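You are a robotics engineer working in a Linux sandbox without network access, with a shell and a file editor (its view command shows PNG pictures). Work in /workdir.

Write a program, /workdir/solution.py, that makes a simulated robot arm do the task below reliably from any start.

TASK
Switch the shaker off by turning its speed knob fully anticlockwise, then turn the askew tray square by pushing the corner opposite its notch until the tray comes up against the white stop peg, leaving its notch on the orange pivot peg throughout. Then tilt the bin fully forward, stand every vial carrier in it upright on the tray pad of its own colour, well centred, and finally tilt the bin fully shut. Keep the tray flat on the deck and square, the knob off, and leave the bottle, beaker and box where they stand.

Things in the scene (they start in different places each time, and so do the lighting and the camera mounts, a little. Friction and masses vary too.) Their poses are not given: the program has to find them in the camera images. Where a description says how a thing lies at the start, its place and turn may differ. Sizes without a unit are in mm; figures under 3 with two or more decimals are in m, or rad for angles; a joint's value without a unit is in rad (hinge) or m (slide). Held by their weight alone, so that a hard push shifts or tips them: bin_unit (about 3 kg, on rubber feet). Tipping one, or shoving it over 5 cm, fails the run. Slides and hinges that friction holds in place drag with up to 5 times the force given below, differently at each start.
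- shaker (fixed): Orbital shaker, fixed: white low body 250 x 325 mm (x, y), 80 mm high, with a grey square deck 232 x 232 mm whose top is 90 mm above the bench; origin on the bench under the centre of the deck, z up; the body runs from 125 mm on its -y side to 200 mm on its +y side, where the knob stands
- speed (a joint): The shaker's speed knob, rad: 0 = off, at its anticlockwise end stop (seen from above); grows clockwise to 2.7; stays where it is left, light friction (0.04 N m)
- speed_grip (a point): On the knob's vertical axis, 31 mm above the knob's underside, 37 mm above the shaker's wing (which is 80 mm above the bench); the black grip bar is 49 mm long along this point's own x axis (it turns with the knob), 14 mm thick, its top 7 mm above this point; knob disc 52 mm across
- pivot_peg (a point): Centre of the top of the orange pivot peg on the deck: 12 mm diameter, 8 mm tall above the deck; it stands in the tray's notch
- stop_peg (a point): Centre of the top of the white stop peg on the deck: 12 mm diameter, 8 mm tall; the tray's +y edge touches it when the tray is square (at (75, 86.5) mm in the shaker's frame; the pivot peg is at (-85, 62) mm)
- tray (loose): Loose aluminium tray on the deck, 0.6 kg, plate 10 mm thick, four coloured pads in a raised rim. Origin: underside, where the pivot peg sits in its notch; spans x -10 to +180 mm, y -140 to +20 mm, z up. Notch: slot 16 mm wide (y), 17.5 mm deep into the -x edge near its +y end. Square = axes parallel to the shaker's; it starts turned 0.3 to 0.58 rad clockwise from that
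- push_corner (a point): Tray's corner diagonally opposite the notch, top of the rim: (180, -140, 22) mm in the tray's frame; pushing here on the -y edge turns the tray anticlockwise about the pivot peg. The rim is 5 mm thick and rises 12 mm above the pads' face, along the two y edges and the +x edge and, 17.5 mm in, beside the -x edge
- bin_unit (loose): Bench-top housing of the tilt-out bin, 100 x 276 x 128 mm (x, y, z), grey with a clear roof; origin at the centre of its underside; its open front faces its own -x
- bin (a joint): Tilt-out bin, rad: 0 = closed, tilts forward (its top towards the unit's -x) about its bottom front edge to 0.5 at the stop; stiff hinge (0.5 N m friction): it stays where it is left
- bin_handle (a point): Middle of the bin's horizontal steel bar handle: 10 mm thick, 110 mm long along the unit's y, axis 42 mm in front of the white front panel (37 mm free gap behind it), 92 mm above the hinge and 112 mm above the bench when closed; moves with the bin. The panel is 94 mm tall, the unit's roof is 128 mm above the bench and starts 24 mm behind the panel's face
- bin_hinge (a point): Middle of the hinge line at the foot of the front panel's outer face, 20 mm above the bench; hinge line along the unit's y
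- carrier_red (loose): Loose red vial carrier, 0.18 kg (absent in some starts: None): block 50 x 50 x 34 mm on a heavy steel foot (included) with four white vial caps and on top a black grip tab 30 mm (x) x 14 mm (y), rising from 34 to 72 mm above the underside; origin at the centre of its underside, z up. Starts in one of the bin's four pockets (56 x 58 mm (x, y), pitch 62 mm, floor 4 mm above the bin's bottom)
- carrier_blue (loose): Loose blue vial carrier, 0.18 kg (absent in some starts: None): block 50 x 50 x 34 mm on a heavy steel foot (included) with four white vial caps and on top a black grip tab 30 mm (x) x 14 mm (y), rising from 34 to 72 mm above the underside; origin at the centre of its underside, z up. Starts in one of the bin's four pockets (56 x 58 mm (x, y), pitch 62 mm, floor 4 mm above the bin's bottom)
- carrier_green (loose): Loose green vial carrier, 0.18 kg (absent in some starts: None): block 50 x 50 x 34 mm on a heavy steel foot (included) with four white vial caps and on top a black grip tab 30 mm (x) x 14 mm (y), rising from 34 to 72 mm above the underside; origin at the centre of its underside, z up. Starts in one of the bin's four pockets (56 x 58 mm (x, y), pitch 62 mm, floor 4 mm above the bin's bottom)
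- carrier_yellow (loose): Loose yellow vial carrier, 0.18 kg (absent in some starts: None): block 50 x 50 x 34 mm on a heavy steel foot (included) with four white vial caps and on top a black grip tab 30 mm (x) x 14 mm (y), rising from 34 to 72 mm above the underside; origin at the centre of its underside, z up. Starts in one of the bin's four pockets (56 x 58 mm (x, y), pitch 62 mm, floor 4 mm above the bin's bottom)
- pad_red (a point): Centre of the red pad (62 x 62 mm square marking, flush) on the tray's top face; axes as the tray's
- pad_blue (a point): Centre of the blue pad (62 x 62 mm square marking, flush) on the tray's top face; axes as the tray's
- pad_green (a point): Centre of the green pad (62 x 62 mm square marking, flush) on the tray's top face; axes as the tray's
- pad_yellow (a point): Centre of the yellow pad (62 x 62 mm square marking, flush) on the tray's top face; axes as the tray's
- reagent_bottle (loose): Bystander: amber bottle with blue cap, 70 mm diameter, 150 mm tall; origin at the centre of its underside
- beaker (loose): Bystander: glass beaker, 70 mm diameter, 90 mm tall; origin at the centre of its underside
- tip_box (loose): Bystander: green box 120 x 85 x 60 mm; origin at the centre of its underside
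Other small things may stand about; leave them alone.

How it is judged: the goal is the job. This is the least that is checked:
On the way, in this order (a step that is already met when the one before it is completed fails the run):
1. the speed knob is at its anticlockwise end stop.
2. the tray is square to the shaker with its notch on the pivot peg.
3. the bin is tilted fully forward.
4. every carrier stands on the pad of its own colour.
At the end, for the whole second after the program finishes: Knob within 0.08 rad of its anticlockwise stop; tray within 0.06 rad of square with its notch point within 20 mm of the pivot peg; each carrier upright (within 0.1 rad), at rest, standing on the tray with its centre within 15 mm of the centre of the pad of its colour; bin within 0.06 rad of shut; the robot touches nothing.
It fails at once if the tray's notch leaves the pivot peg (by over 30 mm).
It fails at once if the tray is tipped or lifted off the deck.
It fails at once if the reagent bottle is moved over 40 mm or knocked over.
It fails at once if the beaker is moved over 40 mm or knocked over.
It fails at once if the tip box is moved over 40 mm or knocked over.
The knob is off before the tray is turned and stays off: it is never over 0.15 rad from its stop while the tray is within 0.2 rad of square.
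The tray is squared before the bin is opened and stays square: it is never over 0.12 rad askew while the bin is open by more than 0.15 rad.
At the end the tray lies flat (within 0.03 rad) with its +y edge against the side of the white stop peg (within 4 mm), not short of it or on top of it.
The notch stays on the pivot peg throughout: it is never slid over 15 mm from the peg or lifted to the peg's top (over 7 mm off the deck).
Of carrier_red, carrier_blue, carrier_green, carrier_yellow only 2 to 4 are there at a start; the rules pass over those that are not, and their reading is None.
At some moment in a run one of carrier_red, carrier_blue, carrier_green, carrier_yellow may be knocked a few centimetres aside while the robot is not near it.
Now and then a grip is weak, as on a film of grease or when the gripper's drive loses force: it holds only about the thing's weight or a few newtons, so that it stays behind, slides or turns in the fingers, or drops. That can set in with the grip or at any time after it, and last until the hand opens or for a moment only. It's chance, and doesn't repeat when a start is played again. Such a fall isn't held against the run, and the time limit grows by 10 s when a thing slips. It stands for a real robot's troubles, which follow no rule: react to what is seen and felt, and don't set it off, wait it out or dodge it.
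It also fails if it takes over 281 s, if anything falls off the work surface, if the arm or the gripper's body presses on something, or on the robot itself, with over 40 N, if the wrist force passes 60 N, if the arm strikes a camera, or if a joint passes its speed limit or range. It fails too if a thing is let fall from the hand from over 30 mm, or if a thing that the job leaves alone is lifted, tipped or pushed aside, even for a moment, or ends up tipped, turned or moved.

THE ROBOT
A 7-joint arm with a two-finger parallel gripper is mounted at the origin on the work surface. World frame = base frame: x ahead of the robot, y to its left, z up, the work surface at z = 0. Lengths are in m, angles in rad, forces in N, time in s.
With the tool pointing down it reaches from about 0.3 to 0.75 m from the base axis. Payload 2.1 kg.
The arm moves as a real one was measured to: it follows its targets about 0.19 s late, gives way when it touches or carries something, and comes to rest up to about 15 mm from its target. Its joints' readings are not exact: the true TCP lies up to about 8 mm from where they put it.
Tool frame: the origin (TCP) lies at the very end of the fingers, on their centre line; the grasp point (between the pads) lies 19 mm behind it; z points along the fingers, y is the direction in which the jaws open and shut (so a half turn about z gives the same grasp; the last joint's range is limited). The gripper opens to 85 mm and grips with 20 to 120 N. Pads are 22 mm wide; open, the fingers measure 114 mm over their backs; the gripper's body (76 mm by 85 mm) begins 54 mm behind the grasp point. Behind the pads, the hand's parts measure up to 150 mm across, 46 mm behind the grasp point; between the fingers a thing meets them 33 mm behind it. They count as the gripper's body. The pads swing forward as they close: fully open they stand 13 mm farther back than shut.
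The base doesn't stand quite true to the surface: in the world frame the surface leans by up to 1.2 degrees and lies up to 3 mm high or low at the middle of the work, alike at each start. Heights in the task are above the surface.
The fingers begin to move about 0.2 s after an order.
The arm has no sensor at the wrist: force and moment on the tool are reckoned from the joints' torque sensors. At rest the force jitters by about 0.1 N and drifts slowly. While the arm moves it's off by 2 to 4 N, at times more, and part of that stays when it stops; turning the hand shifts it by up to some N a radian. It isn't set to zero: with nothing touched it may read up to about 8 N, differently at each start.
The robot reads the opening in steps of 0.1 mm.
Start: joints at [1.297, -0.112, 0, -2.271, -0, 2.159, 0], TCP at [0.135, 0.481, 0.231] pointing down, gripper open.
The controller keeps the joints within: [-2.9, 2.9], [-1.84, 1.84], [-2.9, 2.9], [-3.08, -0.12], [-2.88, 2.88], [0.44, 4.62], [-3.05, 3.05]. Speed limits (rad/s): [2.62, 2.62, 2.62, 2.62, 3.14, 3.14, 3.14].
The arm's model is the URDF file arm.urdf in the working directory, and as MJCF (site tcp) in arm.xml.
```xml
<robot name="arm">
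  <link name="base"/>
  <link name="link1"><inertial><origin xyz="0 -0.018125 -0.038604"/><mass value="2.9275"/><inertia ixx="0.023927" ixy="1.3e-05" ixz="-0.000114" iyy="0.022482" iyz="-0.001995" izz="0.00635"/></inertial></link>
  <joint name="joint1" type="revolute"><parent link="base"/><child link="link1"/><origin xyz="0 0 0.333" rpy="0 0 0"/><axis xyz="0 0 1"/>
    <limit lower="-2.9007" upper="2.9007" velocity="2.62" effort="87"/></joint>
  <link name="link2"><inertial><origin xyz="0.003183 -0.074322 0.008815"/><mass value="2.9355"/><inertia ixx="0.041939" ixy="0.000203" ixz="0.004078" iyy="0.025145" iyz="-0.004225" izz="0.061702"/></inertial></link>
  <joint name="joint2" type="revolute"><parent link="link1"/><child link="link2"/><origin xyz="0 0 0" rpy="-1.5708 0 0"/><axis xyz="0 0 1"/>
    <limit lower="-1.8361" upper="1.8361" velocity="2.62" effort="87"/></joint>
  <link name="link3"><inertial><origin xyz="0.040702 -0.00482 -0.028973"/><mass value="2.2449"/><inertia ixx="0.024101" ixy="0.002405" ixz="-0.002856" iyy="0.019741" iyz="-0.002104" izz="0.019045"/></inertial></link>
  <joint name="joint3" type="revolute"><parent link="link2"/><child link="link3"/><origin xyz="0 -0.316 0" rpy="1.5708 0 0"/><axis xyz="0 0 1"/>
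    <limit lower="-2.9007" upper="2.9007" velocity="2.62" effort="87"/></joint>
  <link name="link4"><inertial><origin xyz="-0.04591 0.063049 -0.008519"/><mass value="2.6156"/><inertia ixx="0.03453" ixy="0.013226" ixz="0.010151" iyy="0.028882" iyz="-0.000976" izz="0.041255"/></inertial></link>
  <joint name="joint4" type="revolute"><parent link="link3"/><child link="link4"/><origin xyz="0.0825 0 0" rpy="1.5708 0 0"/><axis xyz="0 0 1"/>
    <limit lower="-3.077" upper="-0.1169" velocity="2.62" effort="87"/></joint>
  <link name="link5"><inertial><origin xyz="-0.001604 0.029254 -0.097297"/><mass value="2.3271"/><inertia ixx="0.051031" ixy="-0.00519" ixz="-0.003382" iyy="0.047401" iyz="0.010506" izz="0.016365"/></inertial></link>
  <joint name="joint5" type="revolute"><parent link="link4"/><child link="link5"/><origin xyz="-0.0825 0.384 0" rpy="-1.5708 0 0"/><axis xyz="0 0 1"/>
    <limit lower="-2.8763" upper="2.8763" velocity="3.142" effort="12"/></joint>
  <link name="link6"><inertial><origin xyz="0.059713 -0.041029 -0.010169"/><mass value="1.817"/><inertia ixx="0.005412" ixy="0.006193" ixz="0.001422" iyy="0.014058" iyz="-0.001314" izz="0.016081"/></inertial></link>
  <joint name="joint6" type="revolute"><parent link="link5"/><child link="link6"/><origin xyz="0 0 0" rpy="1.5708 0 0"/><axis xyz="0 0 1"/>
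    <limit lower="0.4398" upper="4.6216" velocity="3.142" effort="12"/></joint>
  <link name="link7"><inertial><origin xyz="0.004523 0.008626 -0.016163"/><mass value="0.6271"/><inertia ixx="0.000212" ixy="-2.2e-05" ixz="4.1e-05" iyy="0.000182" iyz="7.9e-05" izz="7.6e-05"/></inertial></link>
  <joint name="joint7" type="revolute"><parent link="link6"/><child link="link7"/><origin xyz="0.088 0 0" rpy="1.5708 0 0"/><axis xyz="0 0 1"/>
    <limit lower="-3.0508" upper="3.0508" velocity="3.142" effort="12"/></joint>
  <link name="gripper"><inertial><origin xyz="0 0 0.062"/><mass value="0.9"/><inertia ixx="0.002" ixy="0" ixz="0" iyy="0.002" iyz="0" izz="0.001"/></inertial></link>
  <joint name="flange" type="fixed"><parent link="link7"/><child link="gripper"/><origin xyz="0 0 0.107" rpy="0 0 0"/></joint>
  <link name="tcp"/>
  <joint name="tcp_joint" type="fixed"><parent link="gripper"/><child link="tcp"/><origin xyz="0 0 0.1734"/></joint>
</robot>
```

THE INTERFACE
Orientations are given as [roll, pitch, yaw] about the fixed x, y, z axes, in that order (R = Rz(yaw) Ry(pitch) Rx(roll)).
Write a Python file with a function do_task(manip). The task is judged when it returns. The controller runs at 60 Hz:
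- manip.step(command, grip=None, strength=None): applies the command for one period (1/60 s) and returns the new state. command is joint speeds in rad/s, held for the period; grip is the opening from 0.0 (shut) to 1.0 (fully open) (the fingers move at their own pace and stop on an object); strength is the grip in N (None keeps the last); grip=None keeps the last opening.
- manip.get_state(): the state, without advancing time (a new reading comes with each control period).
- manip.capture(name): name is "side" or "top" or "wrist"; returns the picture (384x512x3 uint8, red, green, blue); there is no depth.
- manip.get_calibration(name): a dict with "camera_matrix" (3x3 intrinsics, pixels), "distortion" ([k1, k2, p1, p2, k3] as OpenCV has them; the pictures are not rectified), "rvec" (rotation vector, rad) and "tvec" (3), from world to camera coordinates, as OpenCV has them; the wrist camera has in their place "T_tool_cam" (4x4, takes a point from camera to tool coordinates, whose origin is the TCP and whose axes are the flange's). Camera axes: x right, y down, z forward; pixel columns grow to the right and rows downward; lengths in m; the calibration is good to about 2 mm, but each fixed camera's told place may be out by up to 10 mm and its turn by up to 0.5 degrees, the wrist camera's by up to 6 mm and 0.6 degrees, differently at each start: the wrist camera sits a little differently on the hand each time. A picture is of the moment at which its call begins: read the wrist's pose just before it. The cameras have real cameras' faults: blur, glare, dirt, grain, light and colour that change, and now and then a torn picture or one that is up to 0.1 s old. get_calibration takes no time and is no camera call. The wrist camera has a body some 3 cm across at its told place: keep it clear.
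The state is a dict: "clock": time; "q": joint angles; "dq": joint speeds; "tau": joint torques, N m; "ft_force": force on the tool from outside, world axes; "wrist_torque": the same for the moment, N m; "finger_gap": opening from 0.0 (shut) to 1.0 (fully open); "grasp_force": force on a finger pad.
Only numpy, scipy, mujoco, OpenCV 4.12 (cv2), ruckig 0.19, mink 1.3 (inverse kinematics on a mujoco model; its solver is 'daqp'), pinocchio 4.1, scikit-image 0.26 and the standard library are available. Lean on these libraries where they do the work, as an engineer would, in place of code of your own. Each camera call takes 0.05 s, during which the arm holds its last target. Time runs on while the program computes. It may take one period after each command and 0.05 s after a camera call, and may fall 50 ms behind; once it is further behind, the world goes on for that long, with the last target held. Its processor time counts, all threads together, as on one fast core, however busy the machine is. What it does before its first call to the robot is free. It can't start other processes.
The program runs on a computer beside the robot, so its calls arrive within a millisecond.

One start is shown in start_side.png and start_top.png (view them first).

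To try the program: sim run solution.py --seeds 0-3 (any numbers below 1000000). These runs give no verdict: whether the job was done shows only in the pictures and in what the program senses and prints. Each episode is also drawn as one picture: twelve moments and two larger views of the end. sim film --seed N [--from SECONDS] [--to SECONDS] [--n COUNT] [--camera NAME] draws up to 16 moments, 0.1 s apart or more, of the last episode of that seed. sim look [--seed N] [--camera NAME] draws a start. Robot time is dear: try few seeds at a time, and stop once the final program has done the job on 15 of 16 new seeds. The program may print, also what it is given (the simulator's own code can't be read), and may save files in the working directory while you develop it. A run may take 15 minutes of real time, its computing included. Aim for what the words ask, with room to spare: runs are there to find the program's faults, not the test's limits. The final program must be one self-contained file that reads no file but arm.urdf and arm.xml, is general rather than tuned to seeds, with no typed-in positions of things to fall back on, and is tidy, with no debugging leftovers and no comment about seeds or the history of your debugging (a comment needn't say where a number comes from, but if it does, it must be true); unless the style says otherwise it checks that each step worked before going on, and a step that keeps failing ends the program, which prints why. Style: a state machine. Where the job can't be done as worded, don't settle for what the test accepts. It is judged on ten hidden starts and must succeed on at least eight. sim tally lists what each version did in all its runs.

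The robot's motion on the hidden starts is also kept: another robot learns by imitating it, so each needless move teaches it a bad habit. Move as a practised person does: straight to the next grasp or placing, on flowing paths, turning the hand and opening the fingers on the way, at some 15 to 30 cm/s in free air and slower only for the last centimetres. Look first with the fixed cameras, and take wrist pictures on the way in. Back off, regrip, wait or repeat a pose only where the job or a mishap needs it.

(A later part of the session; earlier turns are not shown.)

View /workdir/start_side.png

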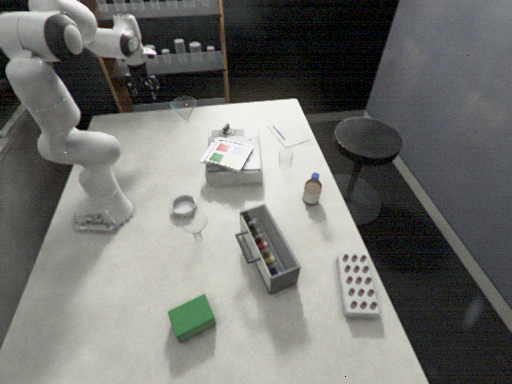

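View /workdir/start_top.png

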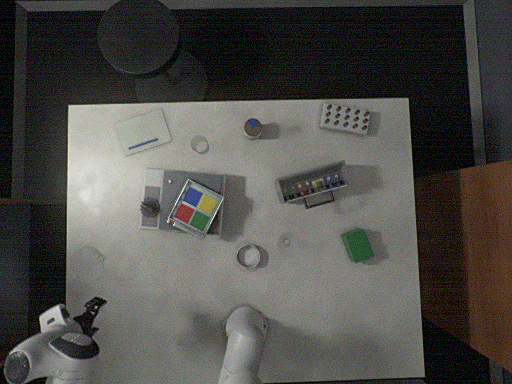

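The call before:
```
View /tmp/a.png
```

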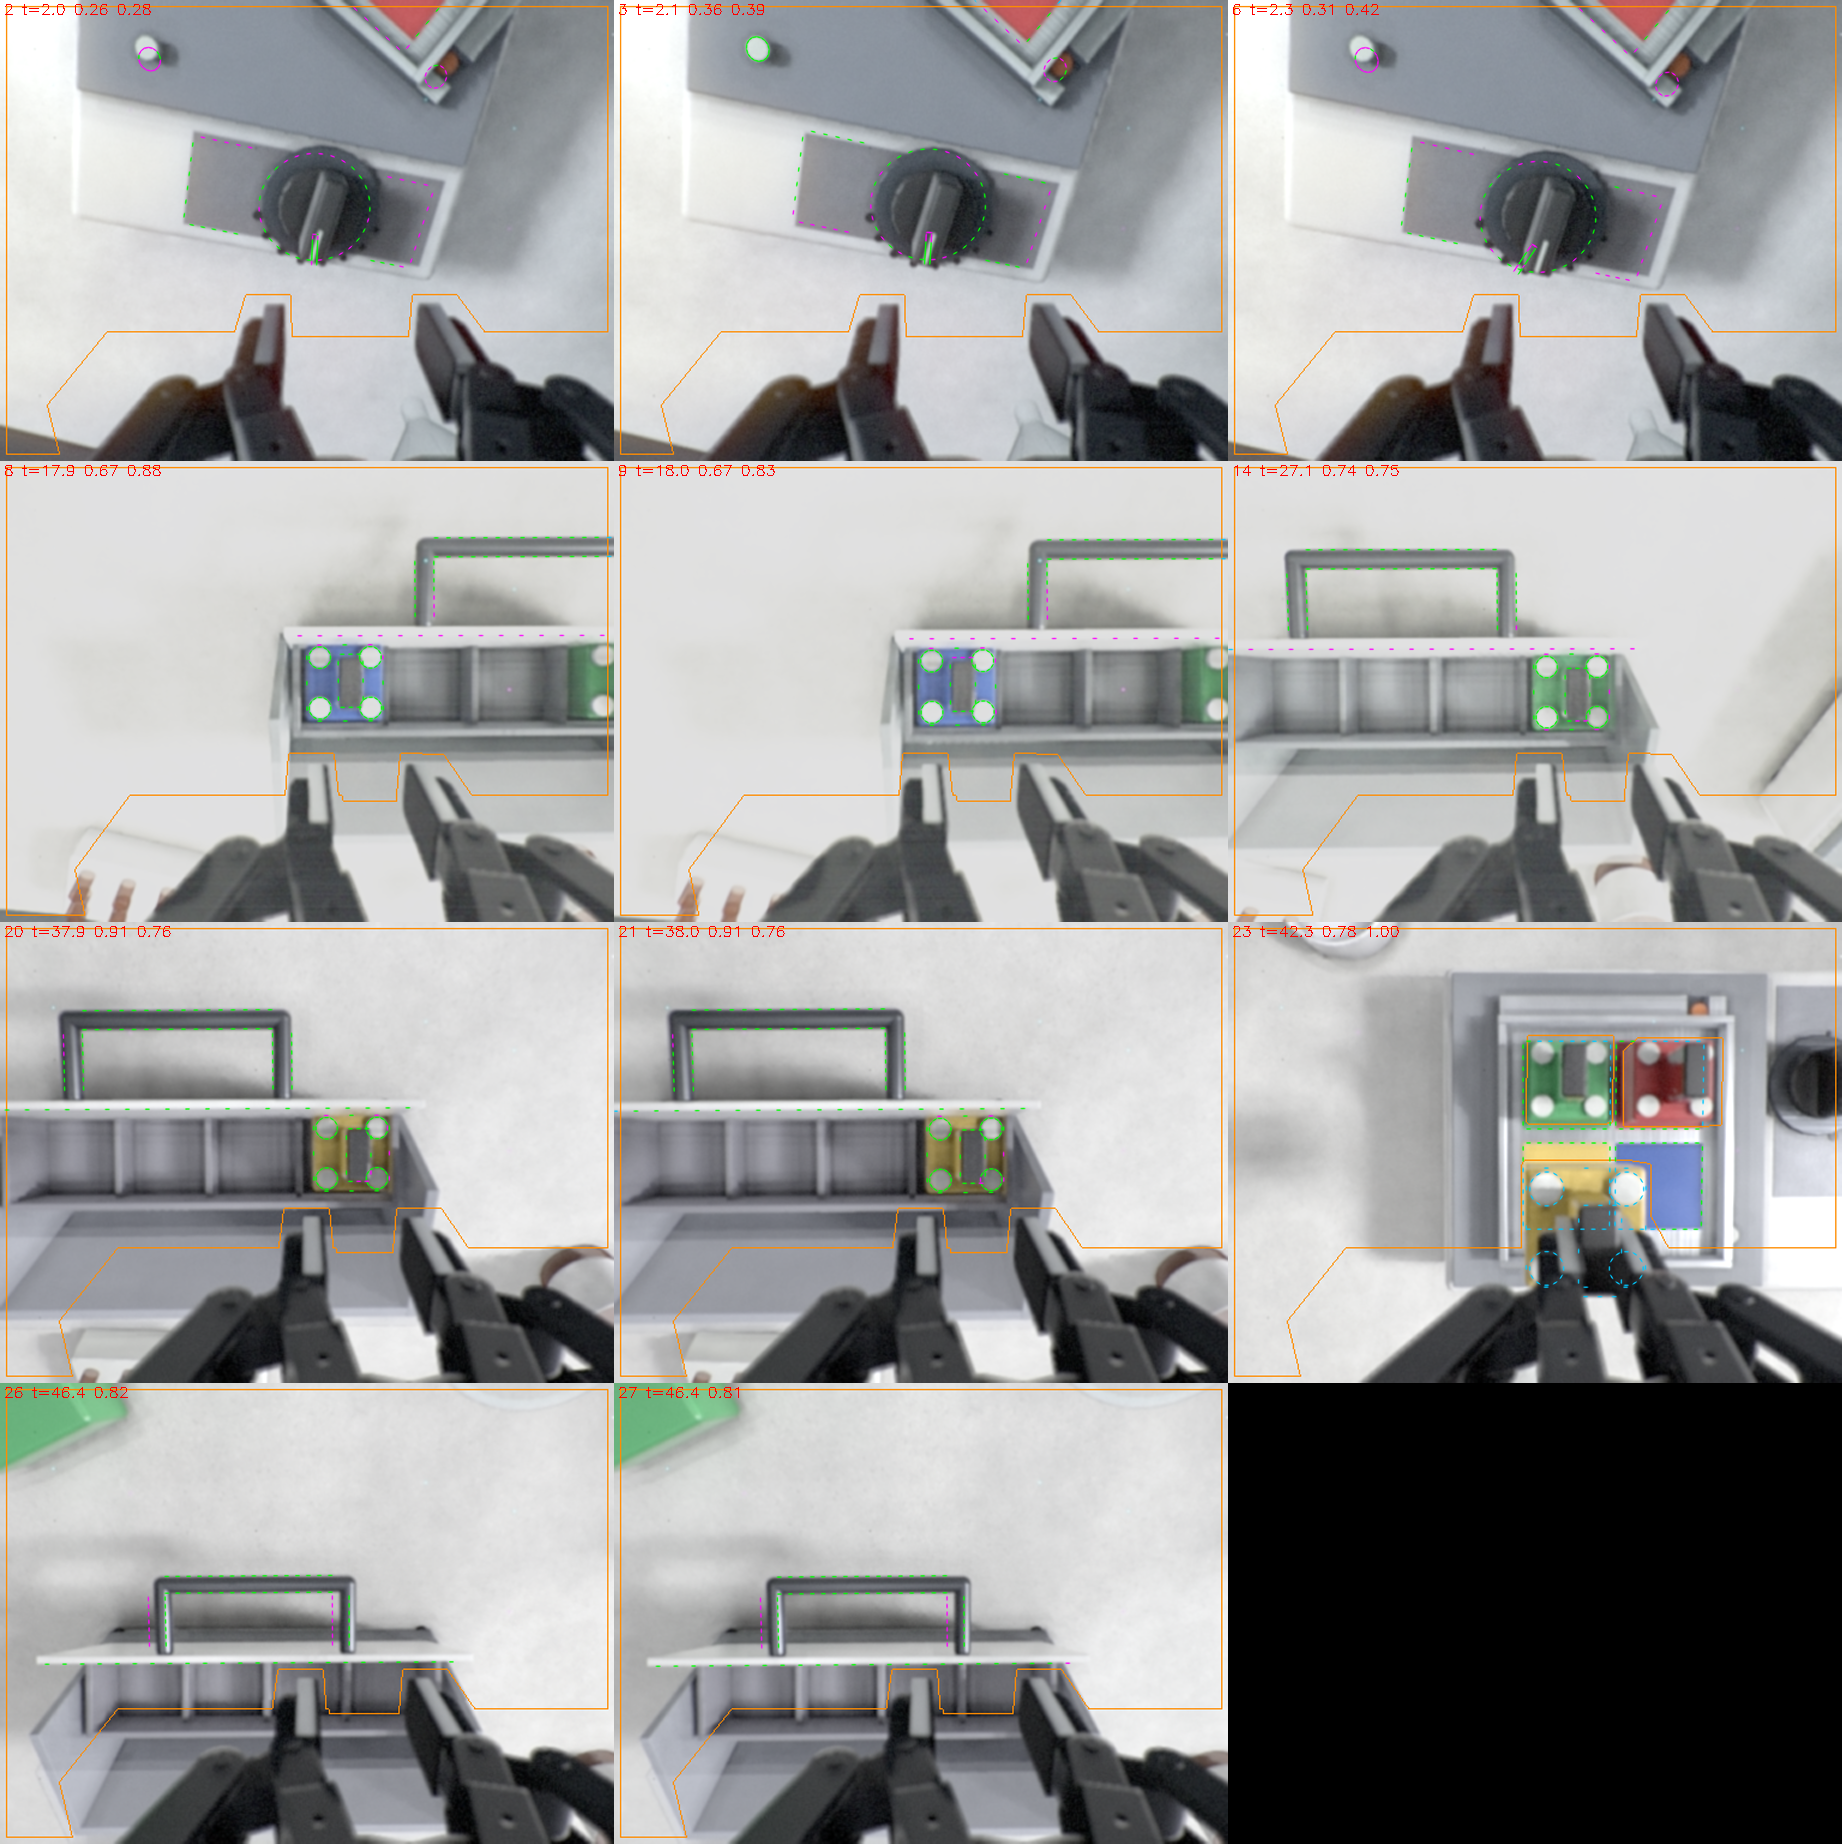

